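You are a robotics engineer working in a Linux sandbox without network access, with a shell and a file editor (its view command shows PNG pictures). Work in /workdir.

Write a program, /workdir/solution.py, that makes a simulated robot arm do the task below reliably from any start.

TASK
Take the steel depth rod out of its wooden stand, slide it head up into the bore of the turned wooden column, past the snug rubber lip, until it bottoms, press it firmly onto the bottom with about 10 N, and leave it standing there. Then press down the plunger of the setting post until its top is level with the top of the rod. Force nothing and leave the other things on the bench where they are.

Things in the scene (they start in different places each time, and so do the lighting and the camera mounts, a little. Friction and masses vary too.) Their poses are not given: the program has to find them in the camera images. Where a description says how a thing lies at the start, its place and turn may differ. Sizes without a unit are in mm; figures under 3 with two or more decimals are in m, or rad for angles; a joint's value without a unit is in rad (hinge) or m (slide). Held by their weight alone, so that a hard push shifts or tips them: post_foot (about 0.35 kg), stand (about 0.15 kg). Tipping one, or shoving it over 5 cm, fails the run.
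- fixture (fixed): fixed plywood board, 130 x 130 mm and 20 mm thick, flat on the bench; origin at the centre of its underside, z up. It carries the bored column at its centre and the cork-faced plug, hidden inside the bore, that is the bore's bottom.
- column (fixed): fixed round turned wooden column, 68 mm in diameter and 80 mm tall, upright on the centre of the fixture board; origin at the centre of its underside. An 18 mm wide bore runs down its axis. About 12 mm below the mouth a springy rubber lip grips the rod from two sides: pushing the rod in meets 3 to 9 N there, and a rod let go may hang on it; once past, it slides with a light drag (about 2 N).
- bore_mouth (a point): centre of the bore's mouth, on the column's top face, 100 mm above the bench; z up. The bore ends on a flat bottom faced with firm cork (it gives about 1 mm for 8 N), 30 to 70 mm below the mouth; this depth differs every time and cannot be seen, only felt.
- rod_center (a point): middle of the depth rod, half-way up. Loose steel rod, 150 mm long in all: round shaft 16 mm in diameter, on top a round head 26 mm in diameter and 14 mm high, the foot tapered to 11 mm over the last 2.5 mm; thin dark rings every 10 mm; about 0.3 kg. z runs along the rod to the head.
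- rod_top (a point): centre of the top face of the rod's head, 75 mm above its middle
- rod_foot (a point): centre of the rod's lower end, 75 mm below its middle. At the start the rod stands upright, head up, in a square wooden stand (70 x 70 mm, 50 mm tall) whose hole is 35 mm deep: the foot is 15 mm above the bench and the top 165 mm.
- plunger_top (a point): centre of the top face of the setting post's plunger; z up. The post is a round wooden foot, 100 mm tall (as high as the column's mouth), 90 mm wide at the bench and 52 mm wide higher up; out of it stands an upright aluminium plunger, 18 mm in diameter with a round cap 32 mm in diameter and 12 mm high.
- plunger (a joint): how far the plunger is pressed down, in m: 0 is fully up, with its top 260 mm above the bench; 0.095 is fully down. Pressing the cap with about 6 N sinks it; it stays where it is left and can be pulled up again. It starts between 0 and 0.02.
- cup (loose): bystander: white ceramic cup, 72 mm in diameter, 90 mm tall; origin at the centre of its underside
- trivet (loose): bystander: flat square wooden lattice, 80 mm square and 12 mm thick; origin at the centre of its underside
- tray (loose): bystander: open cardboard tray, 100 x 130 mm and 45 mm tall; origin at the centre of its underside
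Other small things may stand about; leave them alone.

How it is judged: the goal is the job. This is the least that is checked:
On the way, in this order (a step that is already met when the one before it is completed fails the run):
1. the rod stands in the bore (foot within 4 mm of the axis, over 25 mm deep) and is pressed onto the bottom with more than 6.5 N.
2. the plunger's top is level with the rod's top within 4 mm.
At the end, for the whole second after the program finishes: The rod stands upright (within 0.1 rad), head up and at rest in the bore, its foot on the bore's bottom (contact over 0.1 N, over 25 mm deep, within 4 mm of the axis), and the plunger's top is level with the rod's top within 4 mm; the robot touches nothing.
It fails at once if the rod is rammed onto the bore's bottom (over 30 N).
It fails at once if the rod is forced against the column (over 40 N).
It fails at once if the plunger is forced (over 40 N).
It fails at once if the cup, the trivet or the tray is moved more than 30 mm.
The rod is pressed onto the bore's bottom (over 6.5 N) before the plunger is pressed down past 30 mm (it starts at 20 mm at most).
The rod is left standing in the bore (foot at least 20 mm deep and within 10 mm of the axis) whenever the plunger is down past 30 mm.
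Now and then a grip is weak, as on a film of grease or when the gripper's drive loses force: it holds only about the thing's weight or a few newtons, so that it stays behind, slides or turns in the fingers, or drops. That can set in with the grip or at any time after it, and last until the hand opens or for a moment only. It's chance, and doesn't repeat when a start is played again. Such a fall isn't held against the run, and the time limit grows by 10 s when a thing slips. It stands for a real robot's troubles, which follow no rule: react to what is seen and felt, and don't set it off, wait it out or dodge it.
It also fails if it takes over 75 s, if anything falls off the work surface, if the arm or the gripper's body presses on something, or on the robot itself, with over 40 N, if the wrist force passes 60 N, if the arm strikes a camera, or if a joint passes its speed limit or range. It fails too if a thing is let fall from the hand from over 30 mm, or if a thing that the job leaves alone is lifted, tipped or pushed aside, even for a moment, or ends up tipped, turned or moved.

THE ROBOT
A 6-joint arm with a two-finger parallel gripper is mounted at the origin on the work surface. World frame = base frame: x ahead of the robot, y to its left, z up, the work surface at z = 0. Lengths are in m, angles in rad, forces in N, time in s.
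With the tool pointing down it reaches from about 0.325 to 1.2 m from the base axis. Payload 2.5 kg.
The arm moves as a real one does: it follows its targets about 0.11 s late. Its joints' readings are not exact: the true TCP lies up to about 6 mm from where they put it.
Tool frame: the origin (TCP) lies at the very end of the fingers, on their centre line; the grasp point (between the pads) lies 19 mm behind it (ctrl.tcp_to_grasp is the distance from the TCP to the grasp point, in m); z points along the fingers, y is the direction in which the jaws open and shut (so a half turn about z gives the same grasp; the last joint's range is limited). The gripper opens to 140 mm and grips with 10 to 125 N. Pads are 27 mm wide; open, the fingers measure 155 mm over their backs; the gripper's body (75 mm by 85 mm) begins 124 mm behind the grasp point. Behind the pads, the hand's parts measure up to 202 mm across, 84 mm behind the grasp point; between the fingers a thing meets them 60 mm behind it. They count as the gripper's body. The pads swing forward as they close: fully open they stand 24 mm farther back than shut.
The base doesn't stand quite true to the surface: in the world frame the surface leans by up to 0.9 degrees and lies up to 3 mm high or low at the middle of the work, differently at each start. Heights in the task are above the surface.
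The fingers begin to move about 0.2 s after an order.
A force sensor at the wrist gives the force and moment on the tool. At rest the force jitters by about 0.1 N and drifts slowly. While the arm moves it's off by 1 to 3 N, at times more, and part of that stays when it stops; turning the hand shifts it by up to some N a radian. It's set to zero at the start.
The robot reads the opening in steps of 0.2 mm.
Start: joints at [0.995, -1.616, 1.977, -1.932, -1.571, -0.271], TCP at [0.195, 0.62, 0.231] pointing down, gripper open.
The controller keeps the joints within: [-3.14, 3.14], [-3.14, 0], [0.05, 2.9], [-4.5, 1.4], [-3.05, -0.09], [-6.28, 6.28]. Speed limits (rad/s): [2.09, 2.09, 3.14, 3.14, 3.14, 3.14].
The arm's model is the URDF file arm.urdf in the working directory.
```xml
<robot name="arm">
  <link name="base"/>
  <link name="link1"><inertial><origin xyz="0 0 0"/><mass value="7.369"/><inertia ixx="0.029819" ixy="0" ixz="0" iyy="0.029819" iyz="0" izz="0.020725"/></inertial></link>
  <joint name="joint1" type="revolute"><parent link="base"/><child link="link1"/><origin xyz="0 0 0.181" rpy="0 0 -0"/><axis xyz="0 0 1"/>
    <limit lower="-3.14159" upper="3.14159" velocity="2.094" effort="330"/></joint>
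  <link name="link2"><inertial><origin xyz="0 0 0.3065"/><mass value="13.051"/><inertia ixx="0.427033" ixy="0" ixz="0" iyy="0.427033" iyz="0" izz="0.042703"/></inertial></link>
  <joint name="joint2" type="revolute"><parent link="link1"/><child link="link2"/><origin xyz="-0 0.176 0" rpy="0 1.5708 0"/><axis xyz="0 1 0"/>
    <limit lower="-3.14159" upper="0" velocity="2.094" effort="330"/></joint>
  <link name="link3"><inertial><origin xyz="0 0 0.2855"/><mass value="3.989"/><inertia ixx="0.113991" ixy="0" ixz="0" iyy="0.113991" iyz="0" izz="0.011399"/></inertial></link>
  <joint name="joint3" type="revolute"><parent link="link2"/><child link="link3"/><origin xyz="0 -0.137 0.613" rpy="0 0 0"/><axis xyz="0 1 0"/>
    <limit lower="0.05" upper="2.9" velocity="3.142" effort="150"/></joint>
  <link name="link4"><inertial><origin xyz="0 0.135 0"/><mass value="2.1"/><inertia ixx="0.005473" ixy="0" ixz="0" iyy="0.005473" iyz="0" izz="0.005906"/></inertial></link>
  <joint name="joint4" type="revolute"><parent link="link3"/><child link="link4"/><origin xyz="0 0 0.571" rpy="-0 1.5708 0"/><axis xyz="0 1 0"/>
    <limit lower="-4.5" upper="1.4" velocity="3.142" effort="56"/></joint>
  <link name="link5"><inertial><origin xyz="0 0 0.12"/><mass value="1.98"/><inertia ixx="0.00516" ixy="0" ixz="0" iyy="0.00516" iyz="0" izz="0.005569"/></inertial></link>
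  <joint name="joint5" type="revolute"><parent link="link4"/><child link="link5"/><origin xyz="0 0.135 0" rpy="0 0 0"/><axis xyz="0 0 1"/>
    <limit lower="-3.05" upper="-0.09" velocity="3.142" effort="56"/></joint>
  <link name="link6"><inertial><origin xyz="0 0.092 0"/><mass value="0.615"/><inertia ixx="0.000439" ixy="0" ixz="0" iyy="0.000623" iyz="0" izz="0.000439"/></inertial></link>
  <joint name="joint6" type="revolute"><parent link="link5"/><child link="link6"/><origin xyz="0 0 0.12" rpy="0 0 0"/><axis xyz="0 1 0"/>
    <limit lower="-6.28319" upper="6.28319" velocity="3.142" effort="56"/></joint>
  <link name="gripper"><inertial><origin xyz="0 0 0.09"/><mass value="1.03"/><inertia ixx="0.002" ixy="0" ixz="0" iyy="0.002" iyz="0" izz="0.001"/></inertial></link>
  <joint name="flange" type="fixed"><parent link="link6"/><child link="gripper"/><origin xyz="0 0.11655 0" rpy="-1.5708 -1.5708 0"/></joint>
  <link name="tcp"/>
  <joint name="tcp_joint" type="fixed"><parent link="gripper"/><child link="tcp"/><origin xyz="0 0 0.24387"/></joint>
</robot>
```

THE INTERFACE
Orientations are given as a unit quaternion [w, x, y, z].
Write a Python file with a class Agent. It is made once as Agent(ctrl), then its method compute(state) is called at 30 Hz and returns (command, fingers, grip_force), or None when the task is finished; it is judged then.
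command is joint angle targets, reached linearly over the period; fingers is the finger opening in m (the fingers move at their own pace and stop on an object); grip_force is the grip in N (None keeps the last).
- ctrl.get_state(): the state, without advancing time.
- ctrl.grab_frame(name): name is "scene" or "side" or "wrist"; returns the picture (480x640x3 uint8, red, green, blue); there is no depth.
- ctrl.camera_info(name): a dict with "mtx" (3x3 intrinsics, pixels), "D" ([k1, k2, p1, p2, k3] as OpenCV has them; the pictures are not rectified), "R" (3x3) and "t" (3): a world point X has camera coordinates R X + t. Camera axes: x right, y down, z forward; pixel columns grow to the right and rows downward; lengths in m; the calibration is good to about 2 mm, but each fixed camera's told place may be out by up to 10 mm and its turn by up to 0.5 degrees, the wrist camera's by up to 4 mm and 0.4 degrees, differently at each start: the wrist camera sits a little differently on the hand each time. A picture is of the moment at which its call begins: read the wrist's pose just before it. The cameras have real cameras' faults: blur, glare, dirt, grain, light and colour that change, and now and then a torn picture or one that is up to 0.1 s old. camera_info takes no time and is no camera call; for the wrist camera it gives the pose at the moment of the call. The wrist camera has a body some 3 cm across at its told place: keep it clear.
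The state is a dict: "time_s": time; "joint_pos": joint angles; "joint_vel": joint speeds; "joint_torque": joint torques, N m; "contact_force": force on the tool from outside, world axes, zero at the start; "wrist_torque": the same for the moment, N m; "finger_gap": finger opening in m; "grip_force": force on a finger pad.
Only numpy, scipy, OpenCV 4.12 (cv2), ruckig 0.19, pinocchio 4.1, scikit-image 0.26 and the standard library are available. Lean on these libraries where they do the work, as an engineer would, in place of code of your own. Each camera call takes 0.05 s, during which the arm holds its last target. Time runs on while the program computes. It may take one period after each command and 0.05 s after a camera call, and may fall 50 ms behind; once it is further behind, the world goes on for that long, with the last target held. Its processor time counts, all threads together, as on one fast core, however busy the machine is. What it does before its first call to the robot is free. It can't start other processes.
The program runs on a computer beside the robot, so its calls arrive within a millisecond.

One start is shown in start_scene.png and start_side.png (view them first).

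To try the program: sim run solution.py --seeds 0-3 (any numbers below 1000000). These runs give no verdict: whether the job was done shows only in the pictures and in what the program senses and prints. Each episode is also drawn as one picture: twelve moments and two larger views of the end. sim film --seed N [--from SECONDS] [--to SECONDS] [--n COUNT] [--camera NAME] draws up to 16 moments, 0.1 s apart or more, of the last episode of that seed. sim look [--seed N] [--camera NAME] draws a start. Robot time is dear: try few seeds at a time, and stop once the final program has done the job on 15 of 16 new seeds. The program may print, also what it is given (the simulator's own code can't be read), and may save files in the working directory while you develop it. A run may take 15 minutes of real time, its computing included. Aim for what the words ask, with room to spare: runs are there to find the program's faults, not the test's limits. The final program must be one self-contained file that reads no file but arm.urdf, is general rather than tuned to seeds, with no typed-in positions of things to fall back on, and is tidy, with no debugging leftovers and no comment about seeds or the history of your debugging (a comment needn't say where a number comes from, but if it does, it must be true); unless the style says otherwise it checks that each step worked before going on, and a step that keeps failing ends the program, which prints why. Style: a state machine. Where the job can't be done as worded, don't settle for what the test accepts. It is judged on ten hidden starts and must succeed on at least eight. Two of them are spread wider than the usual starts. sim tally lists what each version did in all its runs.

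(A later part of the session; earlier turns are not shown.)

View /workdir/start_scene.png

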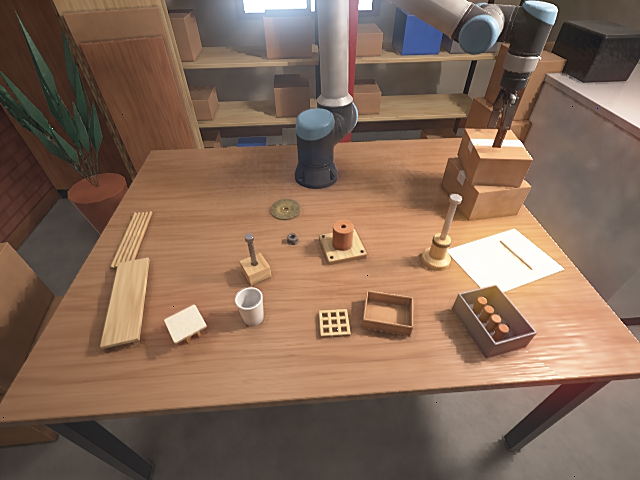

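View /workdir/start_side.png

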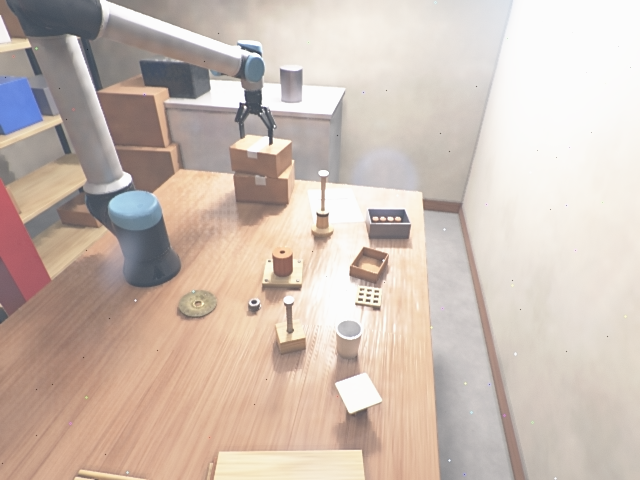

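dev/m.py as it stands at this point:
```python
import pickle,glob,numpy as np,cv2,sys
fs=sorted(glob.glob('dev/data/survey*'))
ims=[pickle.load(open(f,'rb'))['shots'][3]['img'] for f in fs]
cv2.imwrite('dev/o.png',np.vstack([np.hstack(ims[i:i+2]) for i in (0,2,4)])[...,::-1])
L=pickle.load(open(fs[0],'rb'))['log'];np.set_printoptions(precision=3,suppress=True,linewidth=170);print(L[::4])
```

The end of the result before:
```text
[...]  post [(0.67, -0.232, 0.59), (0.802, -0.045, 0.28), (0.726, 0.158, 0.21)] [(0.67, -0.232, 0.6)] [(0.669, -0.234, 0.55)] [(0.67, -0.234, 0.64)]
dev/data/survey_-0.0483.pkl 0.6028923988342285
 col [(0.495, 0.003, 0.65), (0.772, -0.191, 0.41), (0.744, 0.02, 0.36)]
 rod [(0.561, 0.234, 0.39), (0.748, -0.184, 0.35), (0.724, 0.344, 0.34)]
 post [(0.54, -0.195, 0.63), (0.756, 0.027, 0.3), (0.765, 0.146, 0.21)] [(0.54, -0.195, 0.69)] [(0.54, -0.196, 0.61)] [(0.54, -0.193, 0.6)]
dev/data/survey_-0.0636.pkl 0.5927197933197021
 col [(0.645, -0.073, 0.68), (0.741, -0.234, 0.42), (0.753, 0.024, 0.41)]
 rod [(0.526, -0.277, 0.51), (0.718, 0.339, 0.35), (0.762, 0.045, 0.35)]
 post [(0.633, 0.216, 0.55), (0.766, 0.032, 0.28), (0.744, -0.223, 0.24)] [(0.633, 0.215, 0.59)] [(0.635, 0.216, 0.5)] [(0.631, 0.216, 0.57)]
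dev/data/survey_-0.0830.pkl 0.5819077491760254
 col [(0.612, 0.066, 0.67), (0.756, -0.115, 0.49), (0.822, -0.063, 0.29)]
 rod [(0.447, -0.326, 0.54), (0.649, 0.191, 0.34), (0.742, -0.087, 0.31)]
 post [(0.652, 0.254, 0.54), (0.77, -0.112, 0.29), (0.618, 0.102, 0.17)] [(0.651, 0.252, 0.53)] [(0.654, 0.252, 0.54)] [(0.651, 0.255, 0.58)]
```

```bash
cd /workdir; (cat dev/base.txt; sed -n '3,/^for f in/p' dev/det.py | head -n -1; cat <<'E'
class Agent(Base):
    tag='close'
    def look(s,p,yaw=0):
        yield from s.move(p,down(yaw)); yield from s.wait(.3); s.shot('wrist')
    def run(s):
        yield from s.move(s.T.translation+[0,0,.17]); s.gap=0
        for p in ((.54,.22),(.62,0),(.54,-.22)): yield from s.look([*p,.44])
        V=[View(x) for x in s.shots]
        F=[v.field(.1) for v in V]
        col=np.mean([dil(ring(x,.034)+ring(x,.009))/2 for x in F],0)
        rod=np.mean([dil(ring(v.field(.165),.013)) for v in V],0)
        top=np.mean([dil(ring(x,.026)) for x in F],0)
        base=np.mean([dil(ring(v.field(.012),.045)) for v in V],0)
        c,r,p=peaks(col)[0],peaks(rod)[0],peaks(top+base)[0]; print(c,r,p)
        for o in (p,c):
            for b in (-.11,.11): yield from s.look([o[0]-.01,o[1]+b,.31])
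        s.gap=.06
        yield from s.look([r[0],r[1],.30]); yield from s.look([r[0],r[1],.21]); yield from s.look([r[0],r[1],.21],np.pi/2)
E
) > dev/p2.py; sim run dev/p2.py --seeds 1,4,5; cat > dev/m.py <<'E'
import pickle,glob,numpy as np,cv2,sys
for k,f in enumerate(sorted(glob.glob('dev/data/close*'))):
    S=pickle.load(open(f,'rb'))['shots']; ims=[S[i]['img'] for i in (1,3,4,5,8,9)]
    cv2.imwrite('dev/o%d.png'%k,np.vstack([np.hstack(ims[i:i+3]) for i in (0,3)])[...,::-1])
E
python3 dev/m.py
```

View /workdir/dev/o0.png

View /workdir/dev/o2.png

```text
seed 1: ran (15.98 s, 0.38 s of it while the program computed)
  peaks (forces smoothed over 0.04 s; joint_speed as a share of its limit): {'wrist_N': 3.16, 'joint_speed': 0.7}
  printed:
    (0.612, 0.066, 0.68) (0.447, -0.326, 0.52) (0.651, 0.254, 1.01)
    dev/data/close_-0.0830.pkl
seed 4: ran (15.76 s, 0.36 s of it while the program computed)
  peaks (forces smoothed over 0.04 s; joint_speed as a share of its limit): {'wrist_N': 3.14, 'joint_speed': 0.66}
  printed:
    (0.645, -0.073, 0.68) (0.526, -0.276, 0.53) (0.633, 0.215, 1.17)
    dev/data/close_-0.0636.pkl
seed 5: ran (14.49 s, 0.39 s of it while the program computed)
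  peaks (forces smoothed over 0.04 s; joint_speed as a share of its limit): {'wrist_N': 2.98, 'joint_speed': 0.66}
  printed:
    (0.639, 0.027, 0.69) (0.513, 0.327, 0.35) (0.67, -0.232, 1.17)
    dev/data/close_-0.0382.pkl
seed 1 drawn, picture: /workdir/pics/film_11_1.png
seed 4 drawn, picture: /workdir/pics/film_11_4.png
seed 5 drawn, picture: /workdir/pics/film_11_5.png
3 run
```

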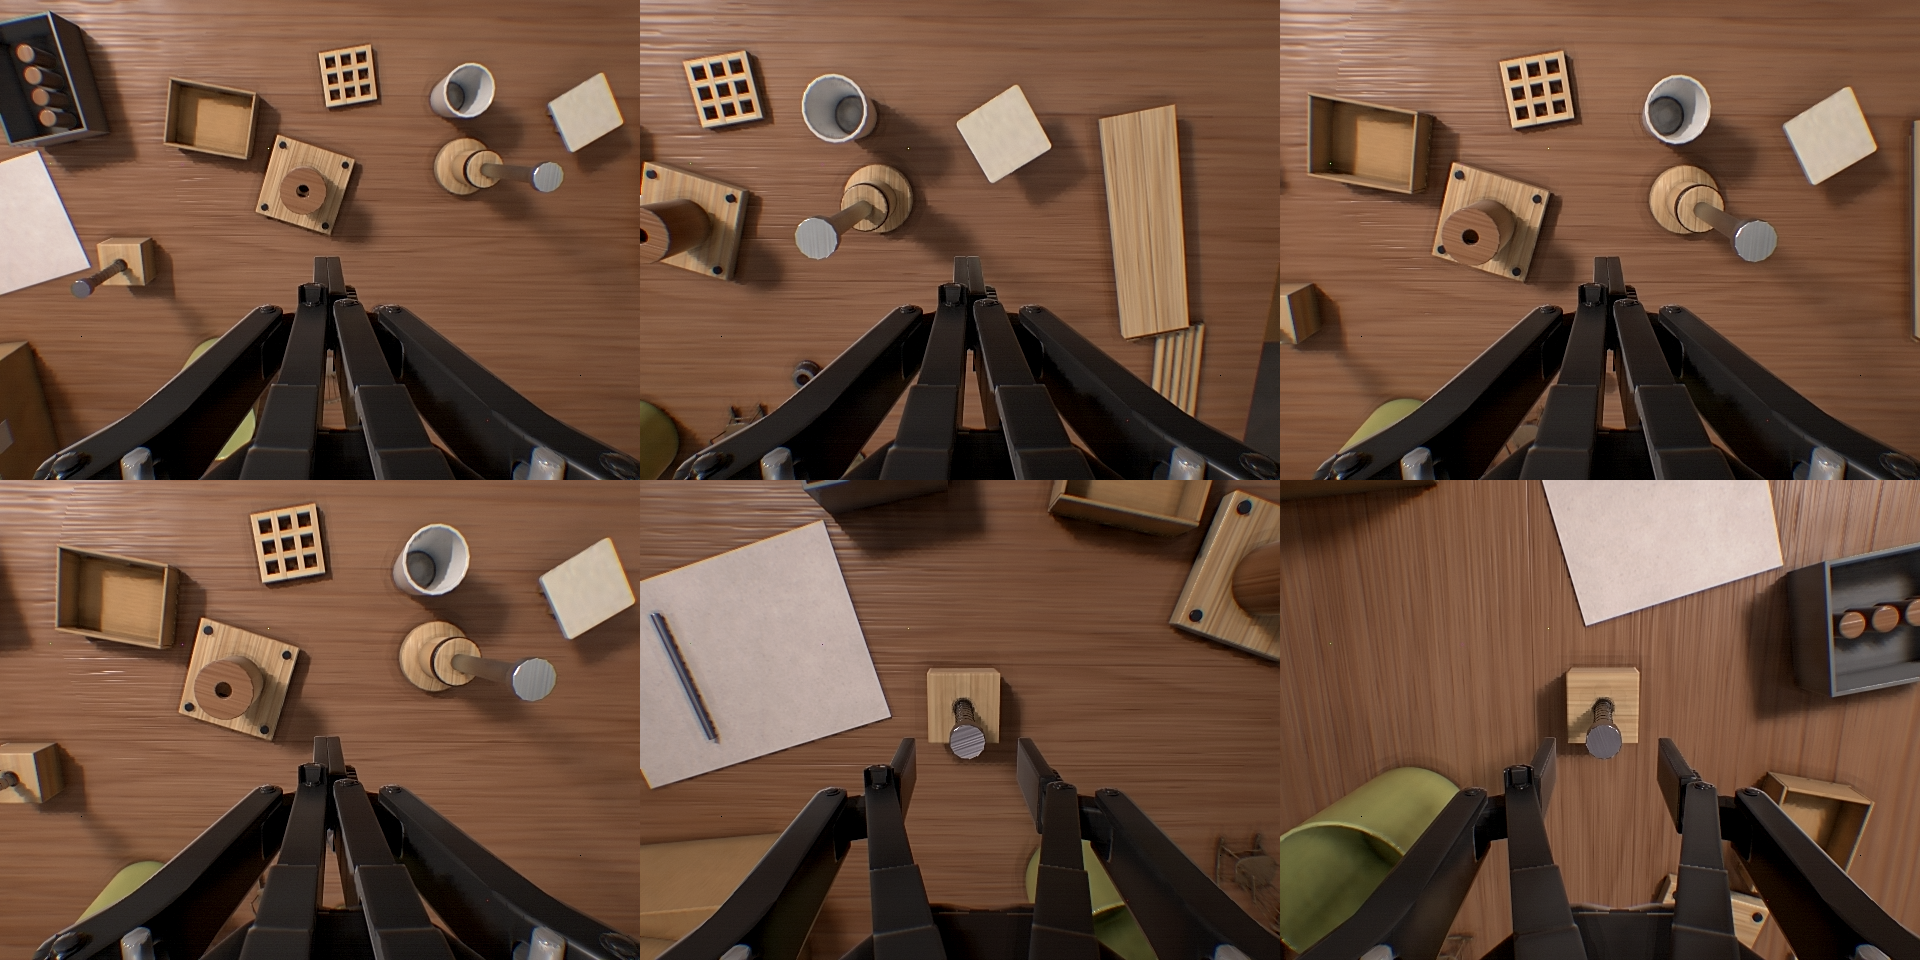

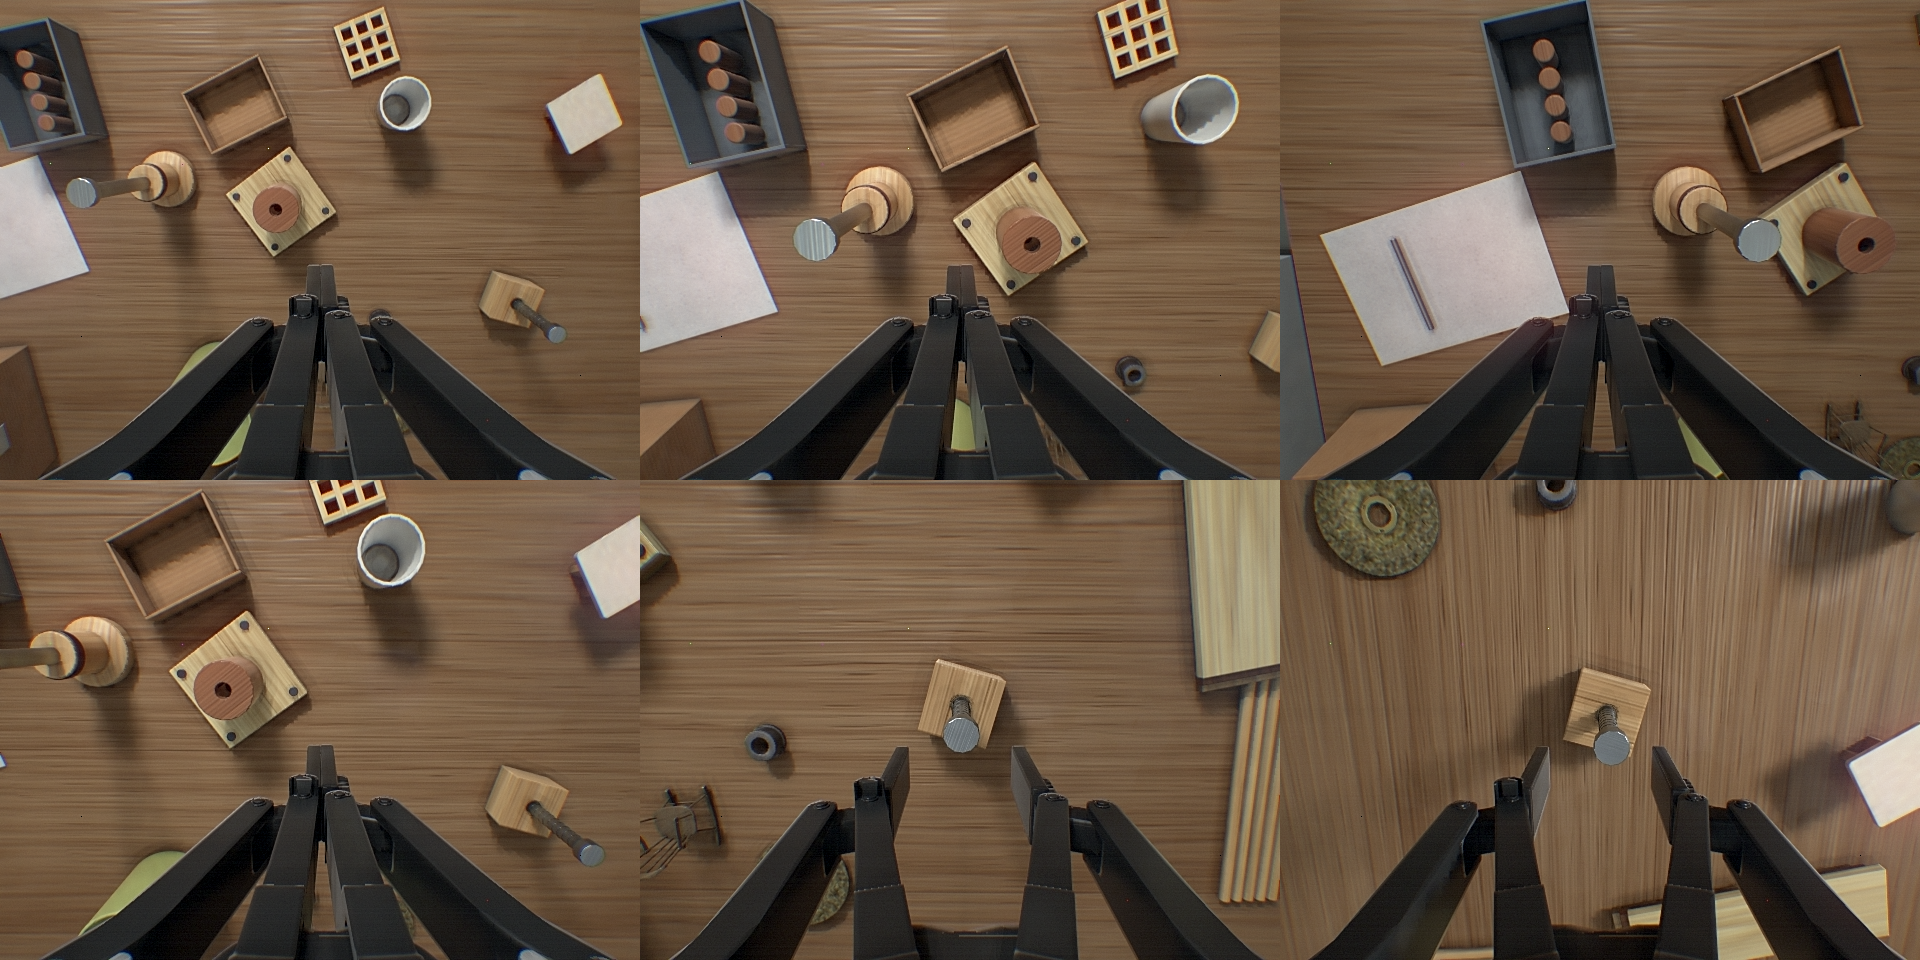

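```bash
cd /workdir; cat > dev/m.py <<'E'
import pickle,glob,numpy as np,cv2,sys
rows=[]
for k,f in enumerate(sorted(glob.glob('dev/data/close*'))):
    S=pickle.load(open(f,'rb'))['shots']
    c=lambda i,x,y:cv2.resize(S[i]['img'][y-55:y+55,x-55:x+55],None,fx=4,fy=4,interpolation=cv2.INTER_CUBIC)
    rows.append(np.hstack([c(3,215,215),c(4,435,215),c(5,225,210),c(8,322,240)]))
cv2.imwrite('dev/o.png',np.vstack(rows)[...,::-1])
E
python3 dev/m.py
```

View /workdir/dev/o.png

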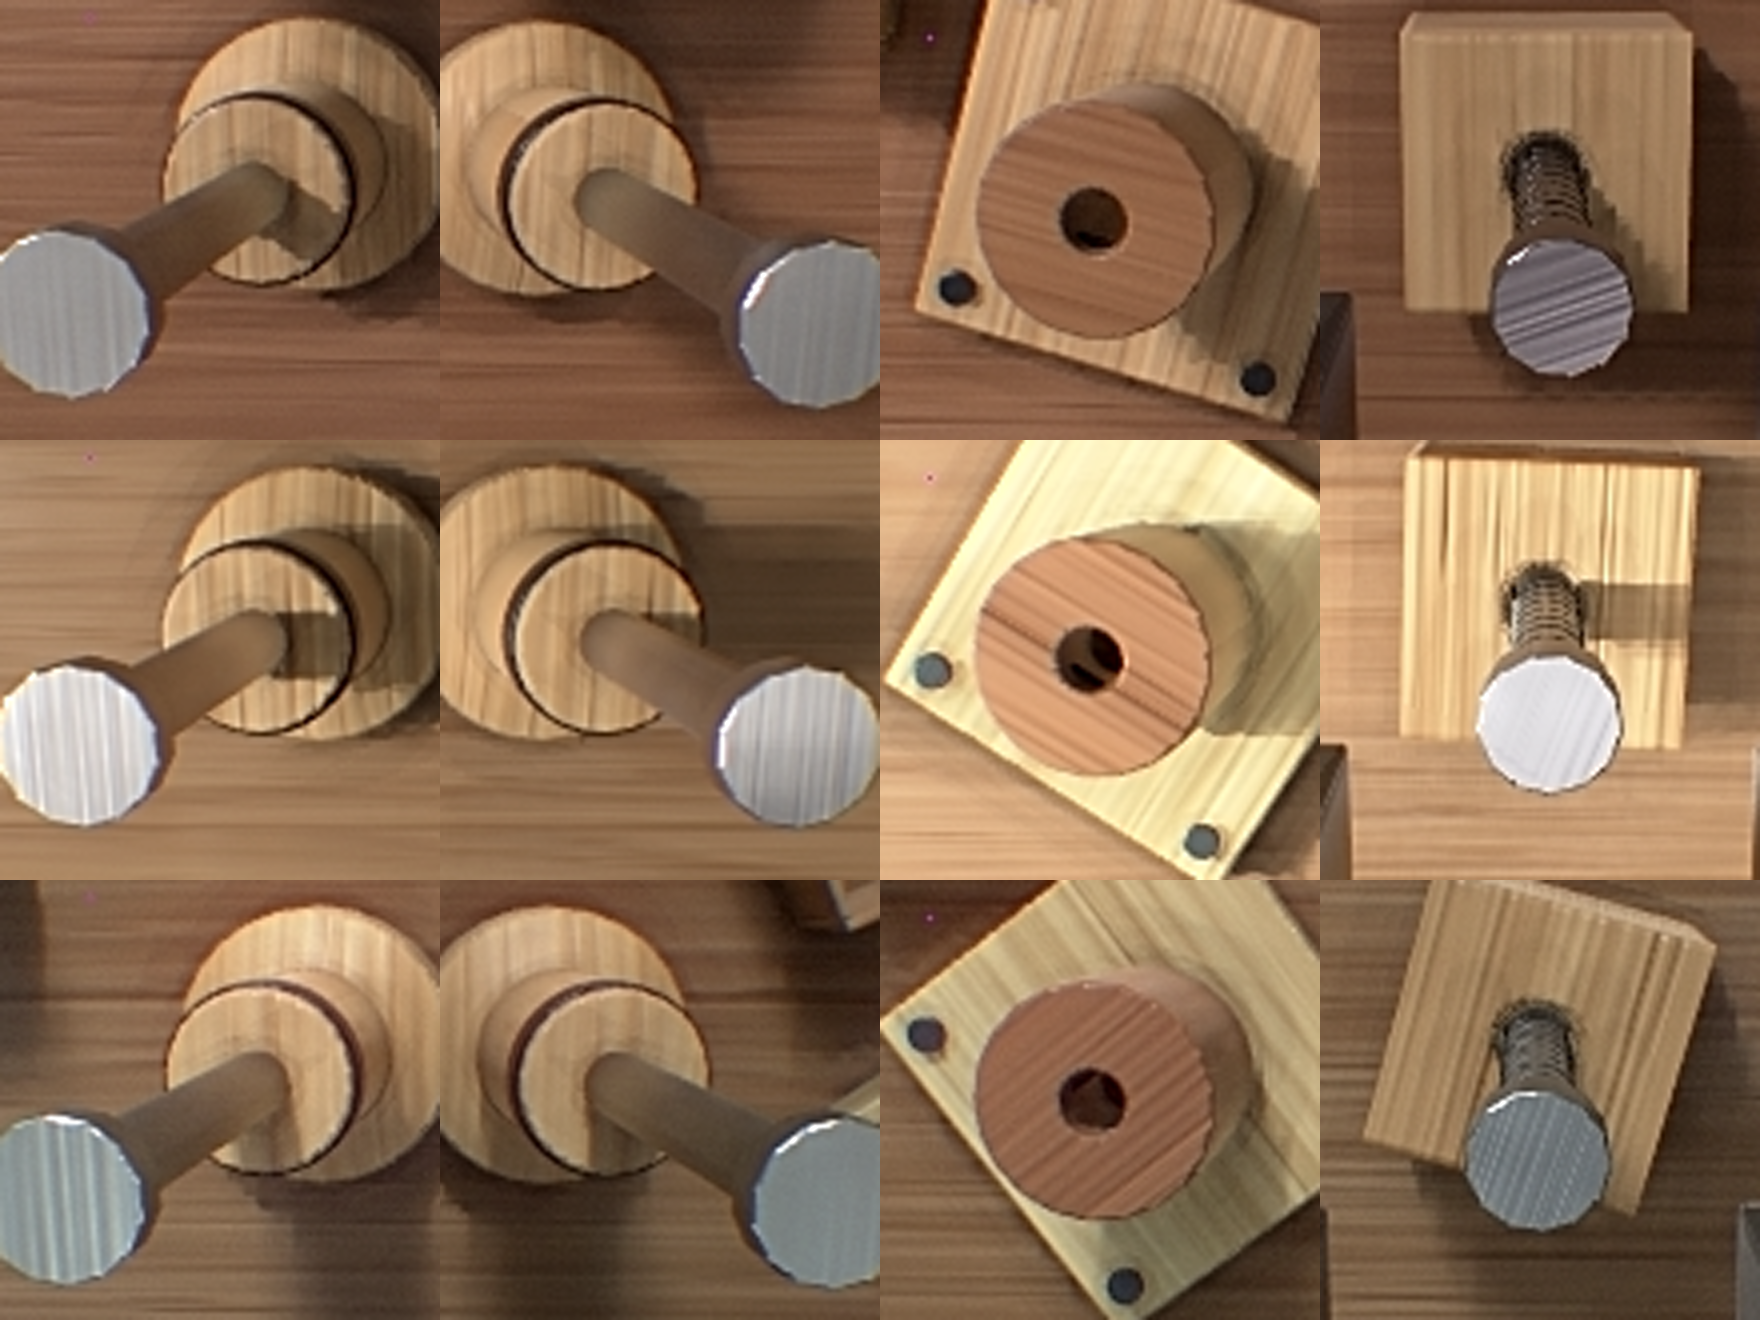

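```bash
cd /workdir; cat > dev/fine.py <<'E'
import pickle,glob,numpy as np,cv2,sys,time
from scipy.optimize import least_squares
from scipy.ndimage import map_coordinates
np.set_printoptions(precision=2,suppress=True,linewidth=150)
class View:
    def __init__(s,sh):
        i=sh['info']; s.K=i['mtx']; s.R=i['R']; s.t=i['t']; s.D=i['D']; s.eye=-s.R.T@s.t; s.T=sh['T']
        s.img=sh['img'].astype(np.float32)
    def project(s,P):
        c=P@s.R.T+s.t; x,y=c[...,0]/c[...,2],c[...,1]/c[...,2]; r=x*x+y*y; k1,k2,p1,p2,k3=s.D; g=1+r*(k1+r*(k2+r*k3))
        return np.stack([s.K[0,0]*(x*g+2*p1*x*y+p2*(r+2*x*x))+s.K[0,2],s.K[1,1]*(y*g+p1*(r+2*y*y)+2*p2*x*y)+s.K[1,2]],-1)
    def sample(s,P):
        return cv2.remap(s.img,s.project(P).astype(np.float32),None,cv2.INTER_CUBIC,borderMode=cv2.BORDER_REPLICATE)
def fit_circle(v,c,r,pol,reach=.008):
    px=np.linalg.norm(v.eye-c)/v.K[0,0]; step=px/4
    a=np.linspace(0,2*np.pi,72,endpoint=False); U=np.c_[np.cos(a),np.sin(a),0*a]
    def prof(c,r,half):
        o=np.arange(-int(half/step)-2,int(half/step)+3)*step
        im=v.sample(c+U[:,None]*np.maximum(r+o,0)[None,:,None]); g=(im[:,4:]-im[:,:-4])
        g=np.maximum(pol*g[...,1],0) if pol else np.linalg.norm(g,axis=2)/1.7
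        return o[2:-2],g
    c=c.copy()
    for rch in (reach,2*px):
        o,g=prof(c,r,rch*1.5+px); g=g/(g+15)
        d=np.arange(-rch,rch+1e-9,px/2); S=np.array(np.meshgrid(d,d,[-.6*px,0,.6*px])).reshape(3,-1).T
        idx=np.clip(np.round((S@np.c_[U[:,:2],np.ones(72)].T-o[0])/step).astype(int),0,len(o)-1)
        b=S[g[np.arange(72),idx].mean(1).argmax()]; c[:2]+=b[:2]
    r+=b[2]
    for it in range(3):
        o,g=prof(c,r,1.6*px); k=g.argmax(1); ok=(k>0)&(k<len(o)-1); k=np.clip(k,1,len(o)-2); i=np.arange(72)
        y0,y1,y2=g[i,k-1],g[i,k],g[i,k+1]; e=o[k]+step*.5*(y0-y2)/np.minimum(y0-2*y1+y2,-1e-6); ok&=y1>4
        A=np.c_[U[:,:2],np.ones(72)]; x=np.zeros(3)
        for _ in range(6):
            w=ok*np.sqrt(y1/(y1+15)/(1+((e-A@x)/(.3*px))**2)); x=np.linalg.lstsq(A*w[:,None],e*w,rcond=None)[0]
        c[:2]+=x[:2]; r+=x[2]
    return c,r,np.mean(ok&(abs(e-A@x)<.5*px))
def tri(V,C):
    A=0;b=0
    for v,c in zip(V,C):
        d=(c-v.eye)/np.linalg.norm(c-v.eye); M=np.eye(3)-np.outer(d,d); A=A+M; b=b+M@c
    p=np.linalg.solve(A,b); return p,max(np.linalg.norm(np.cross(p-c,(c-v.eye)/np.linalg.norm(c-v.eye))) for v,c in zip(V,C))
if __name__=='__main__':
  G={'-0.0830':((0.612, 0.066),(0.447, -0.326),(0.651, 0.254)),'-0.0636':((0.645, -0.073),(0.526, -0.276),(0.633, 0.215)),'-0.0382':((0.639, 0.027),(0.513, 0.327),(0.67, -0.232))}
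  for k,(c,r,p) in G.items():
    V=[View(s) for s in pickle.load(open('dev/data/close_%s.pkl'%k,'rb'))['shots']]; print(k)
    for n,xy,z,R,pol,prs in (('col',c,.1,.034,0,[(5,6),(3,4),(0,2)]),('bore',c,.1,.009,1,[(5,6),(3,4),(0,2)]),('post',p,.1,.026,-1,[(3,4),(5,6),(0,2)]),('cap',p,.25,.0153,0,[(3,4),(5,6)]),('rod',r,.165,.0123,0,[(7,8),(8,9)])):
        for pr in prs:
            F=[fit_circle(V[i],np.r_[xy,z],R,pol) for i in pr]; P,e=tri([V[i] for i in pr],[f[0] for f in F])
            print(' ',n,pr,P*1e3,'miss %.2f'%(e*1e3),'r',np.array([f[1]*1e3 for f in F]),'q',np.array([f[2] for f in F]), *([f[0]*1e3 for f in F] if n=='rod' else []))
E
python3 dev/fine.py
```

```text
-0.0830
  col (5, 6) [612.87  65.55 106.88] miss 0.04 r [33.4  33.36] q [0.76 0.72]
  col (3, 4) [612.23  64.56 103.49] miss 0.00 r [33.13 33.32] q [0.54 0.71]
  col (0, 2) [611.68  65.11 106.74] miss 0.01 r [33.25 33.36] q [0.81 0.61]
  bore (5, 6) [613.04  65.65 106.1 ] miss 0.07 r [9.39 9.45] q [0.93 0.82]
  bore (3, 4) [612.81  65.76 106.12] miss 0.09 r [9.49 9.33] q [0.88 1.  ]
  bore (0, 2) [612.11  65.26 106.42] miss 0.10 r [9.44 9.23] q [0.83 1.  ]
  post (3, 4) [651.95 252.27 103.06] miss 0.11 r [26.05 26.12] q [0.89 0.82]
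  post (5, 6) [652.24 251.87 104.2 ] miss 0.13 r [25.81 25.96] q [0.72 0.83]
  post (0, 2) [655.6  251.7  101.28] miss 4.33 r [25.71 26.16] q [0.67 0.38]
  cap (3, 4) [653.86 252.19 260.26] miss 0.22 r [15.91 16.15] q [0.89 0.86]
  cap (5, 6) [651.51 255.17 248.35] miss 1.34 r [15.62 15.85] q [0.15 0.92]
  rod (7, 8) [ 449.33 -323.35  162.07] miss 0.26 r [12.5  12.62] q [0.76 0.74] [ 449.92 -323.09  165.  ] [ 450.14 -323.59  165.  ]
  rod (8, 9) [ 453.48 -325.08  183.53] miss 2.28 r [12.62 12.67] q [0.74 0.69] [ 450.14 -323.59  165.  ] [ 452.6 -332.5  165. ]
-0.0636
  col (5, 6) [646.52 -73.13 103.91] miss 0.03 r [33.77 33.93] q [0.6  0.64]
  col (3, 4) [646.34 -77.94  92.74] miss 1.47 r [33.45 34.7 ] q [0.46 0.15]
  col (0, 2) [645.37 -73.59 104.44] miss 0.48 r [33.53 33.9 ] q [0.58 0.68]
  bore (5, 6) [646.59 -72.44 106.05] miss 0.15 r [9.4  9.39] q [0.93 0.89]
  bore (3, 4) [635.97 -75.77  96.75] miss 9.38 r [ 9.43 17.35] q [0.85 0.29]
  bore (0, 2) [645.51 -72.38 106.32] miss 0.27 r [9.17 9.28] q [0.9 1. ]
  post (3, 4) [634.2  214.78 102.69] miss 0.10 r [25.88 26.04] q [0.71 0.89]
  post (5, 6) [632.12 220.21  88.33] miss 0.41 r [27.52 25.99] q [0.35 0.61]
  post (0, 2) [633.09 214.04 103.22] miss 0.51 r [25.82 25.15] q [0.78 0.54]
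  cap (3, 4) [635.46 215.   246.08] miss 0.06 r [15.09 14.97] q [0.92 0.88]
  cap (5, 6) [638.27 210.03 253.83] miss 0.65 r [13.14 15.25] q [0.18 0.93]
  rod (7, 8) [ 527.18 -275.68  160.06] miss 0.17 r [12.27 12.36] q [0.9  0.89] [ 528.19 -275.46  165.  ] [ 528.55 -275.79  165.  ]
  rod (8, 9) [ 530.87 -275.83  174.12] miss 0.24 r [12.36 12.69] q [0.89 0.75] [ 528.55 -275.79  165.  ] [ 531.02 -278.69  165.  ]
-0.0382
  col (5, 6) [639.37  26.74 104.5 ] miss 0.27 r [33.2  33.16] q [0.82 0.62]
  col (3, 4) [640.65  27.67 101.58] miss 1.26 r [32.92 33.38] q [0.58 0.69]
  col (0, 2) [638.44  25.63 104.37] miss 0.99 r [33.21 33.21] q [0.85 0.79]
  bore (5, 6) [639.21  26.87 103.71] miss 0.83 r [9.41 9.4 ] q [0.85 0.94]
  bore (3, 4) [641.05  27.25 103.07] miss 0.77 r [9.53 9.31] q [0.62 0.96]
  bore (0, 2) [638.45  25.59 104.08] miss 1.23 r [9.29 9.27] q [0.96 1.  ]
  post (3, 4) [ 672.11 -231.79   98.51] miss 0.78 r [25.79 25.83] q [0.85 0.88]
  post (5, 6) [ 671.24 -234.23   92.23] miss 0.68 r [25.83 24.13] q [0.92 0.35]
  post (0, 2) [ 669.92 -232.58   97.12] miss 0.97 r [24.15 25.51] q [0.28 0.76]
  cap (3, 4) [ 671.96 -232.98  254.96] miss 1.00 r [15.71 15.72] q [0.96 0.93]
  cap (5, 6) [ 676.05 -230.96  258.22] miss 4.89 r [15.65 13.45] q [0.96 0.18]
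  rod (7, 8) [511.82 324.97 167.82] miss 0.09 r [12.57 12.34] q [0.81 0.75] [511.2  325.01 165.  ] [511.01 324.81 165.  ]
  rod (8, 9) [512.17 325.37 167.35] miss 0.68 r [12.34 12.65] q [0.75 0.6 ] [511.01 324.81 165.  ] [512.64 325.23 165.  ]
```

```bash
cd /workdir; (cat dev/base.txt; sed -n '2,/^if __name/p' dev/fine.py | head -n -1; cat <<'E'
G={'-0.0830':((0.612, 0.066),(0.447, -0.326),(0.651, 0.254)),'-0.0636':((0.645, -0.073),(0.526, -0.276),(0.633, 0.215)),'-0.0382':((0.639, 0.027),(0.513, 0.327),(0.67, -0.232))}
class Agent(Base):
    tag='touch'
    def look(s,p,yaw=0):
        yield from s.move(p,down(yaw)); yield from s.wait(.3); s.shot('wrist'); return View(s.shots[-1])
    def tcp(s): return s.fk(np.array(s.st['joint_pos'])).translation
    def touch(s,x,y,z,lim=4):
        yield from s.move([x,y,s.T.translation[2]]); yield from s.move([x,y,z+.016]); yield from s.wait(.3)
        f0=s.st['contact_force'][2]
        while s.st['contact_force'][2]-f0<lim and s.T.translation[2]>z-.02:
            s.goto(pin.SE3(s.T.rotation,s.T.translation-[0,0,.006/30])); yield
        a=s.tcp(); yield from s.wait(.3); print('touch t=%.2f'%s.st['time_s'],a*1e3,s.tcp()[2]*1e3,s.st['contact_force'][2]-f0)
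        yield from s.move([x,y,.3])
    def run(s):
        c,r,p=G['%.4f'%s.c.camera_info('scene')['t'][0]]
        yield from s.move(s.T.translation+[0,0,.15]); s.gap=0; s.force=60
        yield from s.move([.5,.3,.33],down(0))
        yield from s.touch(p[0]-.125,p[1],0)
        yield from s.touch(c[0]-.14,c[1],0)
        yield from s.touch(c[0]+.0,c[1]+.02,.1)
        yield from s.touch(.62,c[1]-.15*np.sign(p[1]),0)
        s.gap=.06
        a=yield from s.look([r[0],r[1],.21],np.pi/2); b=yield from s.look([r[0],r[1],.21])
        ca,cb=[fit_circle(v,np.r_[r,.165],.0125,0,.012)[0] for v in (a,b)]
        d=np.linalg.solve((a.T-b.T)[:2,:2],(cb-ca)[:2]); h=cb[:2]+b.T[:2,:2]@d; print(d*1e3,h*1e3)
        yield from s.look([*h,.21])
        yield from s.look([*h,.13]); s.gap=0; yield from s.wait(1); s.shot('wrist'); print(s.st)
        yield from s.look([*h,.25]); print(s.st)
        b=np.array(c)+d*[1,-1]
        yield from s.look([*b,.25]); yield from s.look([*b,.23]); print(s.st)
        yield from s.move([*h,.23]); yield from s.wait(.3)
E
) > dev/p3.py; sim run dev/p3.py --seeds 1,4,5; cat > dev/m.py <<'E'
import pickle,glob,numpy as np,cv2,sys
rows=[]
for k,f in enumerate(sorted(glob.glob('dev/data/touch*'))):
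    S=pickle.load(open(f,'rb'))['shots']
    c=lambda i:cv2.resize(S[i]['img'][170:370,250:400],None,fx=3,fy=3,interpolation=cv2.INTER_CUBIC)
    rows.append(np.hstack([c(i) for i in (4,5,6,7)]))
cv2.imwrite('dev/o.png',np.vstack(rows)[...,::-1])
E
python3 dev/m.py
```

View /workdir/dev/o.png

```text
seed 1: ran (33.93 s)
  peaks (forces smoothed over 0.04 s; joint_speed as a share of its limit): {'wrist_N': 40.81, 'joint_speed': 0.79}
  printed:
    touch t=5.80 [526.04 254.     4.86] 4.777301493416985 27.14577506067053
    touch t=10.93 [472.04  65.98   4.85] 4.734317323657756 36.09182889745145
    touch t=15.87 [612.01  86.   104.42] 104.32010378579149 15.06107215892056
    touch t=20.90 [620.05 -84.04   4.31] 4.230538483661562 25.195234675972173
    [5.64 3.22] [ 455.82 -326.86]
    {'time_s': 28.1333, 'joint_pos': array([-0.94, -1.69,  2.24, -2.12, -1.57, -0.94]), 'joint_vel': array([ 0.,  0.,  0.,  0., -0.,  0.]), 'joint_torque': array([  0.12, -28.16, -39.62,  -3.97,   0.05,  -0.01]), 'contact_force': array([-2.24, -0.07,  2.35]), 'wrist_torque': array([-0.05,  0.04, -0.01]), 'grip_force': 58.438640193489846, 'finger_gap': 0.02365}
    {'time_s': 29.0833, 'joint_pos': array([-0.94, -1.79,  2.09, -1.87, -1.57, -0.94]), 'joint_vel': array([-0.,  0., -0.,  0., -0.,  0.]), 'joint_torque': array([  0.08, -26.14, -47.58,  -4.66,   0.02,   0.01]), 'contact_force': array([-2.08, -0.08, -3.07]), 'wrist_torque': array([-0.02,  0.03, -0.01]), 'grip_force': 58.59940132533666, 'finger_gap': 0.02365}
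    {'time_s': 31.1833, 'joint_pos': array([-0.18, -1.67,  2.03, -1.93, -1.57, -0.18]), 'joint_vel': array([-0.,  0., -0., -0., -0., -0.]), 'joint_torque': array([ -0.3 , -36.72, -46.76,  -4.63,   0.03,   0.  ]), 'contact_force': array([-2.13,  0.04, -2.84]), 'wrist_torque': array([-0.03,  0.02, -0.01]), 'grip_force': 62.51671493053436, 'finger_gap': 0.02322}
    dev/data/touch_-0.0830.pkl
seed 4: ran (31.6 s)
  peaks (forces smoothed over 0.04 s; joint_speed as a share of its limit): {'wrist_N': 35.77, 'joint_speed': 0.65}
  printed:
    touch t=5.53 [508.01 215.     7.21] 7.093420729603395 26.216833787094657
    touch t=10.37 [505.03 -73.04   7.65] 7.539591475173357 31.818860109368785
    touch t=14.77 [645.01 -53.01 107.62] 107.5591725620375 14.730932843527038
    touch t=19.10 [ 620.03 -223.04    8.26] 8.17853461794943 20.40106666642184
    [2.69 0.21] [ 531.24 -276.  ]
    {'time_s': 26.3333, 'joint_pos': array([-0.77, -1.62,  2.18, -2.13, -1.57, -0.77]), 'joint_vel': array([-0.,  0.,  0.,  0., -0.,  0.]), 'joint_torque': array([  0.28, -34.84, -39.51,  -3.94,   0.1 ,  -0.01]), 'contact_force': array([-0.14,  1.39,  2.11]), 'wrist_torque': array([-0.07,  0.03, -0.01]), 'grip_force': 58.41851121367654, 'finger_gap': 0.02365}
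    {'time_s': 27.2833, 'joint_pos': array([-0.77, -1.72,  2.03, -1.89, -1.57, -0.77]), 'joint_vel': array([-0., -0., -0.,  0., -0., -0.]), 'joint_torque': array([  0.15, -32.81, -47.15,  -4.62,   0.04,  -0.01]), 'contact_force': array([ 0.06,  1.81, -2.73]), 'wrist_torque': array([ 0.02,  0.02, -0.01]), 'grip_force': 58.56101923913229, 'finger_gap': 0.02365}
    {'time_s': 29.1167, 'joint_pos': array([-0.38, -1.61,  1.98, -1.93, -1.57, -0.38]), 'joint_vel': array([-0., -0., -0., -0., -0.,  0.]), 'joint_torque': array([ -0.  , -42.24, -46.41,  -4.58,   0.03,  -0.  ]), 'contact_force': array([ 0.  ,  1.76, -2.6 ]), 'wrist_torque': array([ 0.02,  0.01, -0.02]), 'grip_force': 58.57145987392869, 'finger_gap': 0.02365}
    dev/data/touch_-0.0636.pkl
seed 5: ran (35.4 s)
  peaks (forces smoothed over 0.04 s; joint_speed as a share of its limit): {'wrist_N': 35.15, 'joint_speed': 0.67}
  printed:
    touch t=7.50 [ 544.99 -231.99    0.4 ] 0.30854657775014616 22.640008506489366
    touch t=13.07 [499.    27.     3.01] 2.8770090481192168 30.911422032775068
    touch t=18.00 [639.05  47.   104.48] 104.4099870487975 16.856101514721914
    touch t=22.63 [620.03 177.01   6.05] 5.9639640062684744 21.370173114063203
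    [ 0.61 -1.  ] [511.62 325.81]
    {'time_s': 29.8667, 'joint_pos': array([ 0.28, -1.61,  2.17, -2.13, -1.57,  0.28]), 'joint_vel': array([-0.,  0.,  0.,  0., -0.,  0.]), 'joint_torque': array([ -0.59, -36.63, -39.25,  -3.96,  -0.2 ,  -0.01]), 'contact_force': array([ 1.15, -0.22,  2.24]), 'wrist_torque': array([ 0.13, -0.04, -0.03]), 'grip_force': 58.47798882139614, 'finger_gap': 0.02365}
    {'time_s': 30.8167, 'joint_pos': array([ 0.28, -1.7 ,  2.02, -1.89, -1.57,  0.28]), 'joint_vel': array([ 0.,  0.,  0.,  0., -0., -0.]), 'joint_torque': array([ -0.32, -34.74, -46.92,  -4.57,  -0.04,   0.  ]), 'contact_force': array([ 1.35, -0.36, -2.92]), 'wrist_torque': array([-0.03, -0.09, -0.03]), 'grip_force': 58.55551277840277, 'finger_gap': 0.02365}
    {'time_s': 32.7833, 'joint_pos': array([-0.23, -1.63,  2.  , -1.93, -1.57, -0.23]), 'joint_vel': array([-0., -0.,  0., -0., -0.,  0.]), 'joint_torque': array([ -0.61, -40.53, -46.32,  -4.58,  -0.04,  -0.  ]), 'contact_force': array([ 1.41, -0.6 , -2.63]), 'wrist_torque': array([-0.05, -0.08, -0.02]), 'grip_force': 58.56481896582409, 'finger_gap': 0.02365}
    dev/data/touch_-0.0382.pkl
seed 1 drawn, picture: /workdir/pics/film_14_1.png
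seed 4 drawn, picture: /workdir/pics/film_14_4.png
seed 5 drawn, picture: /workdir/pics/film_14_5.png
3 run
```

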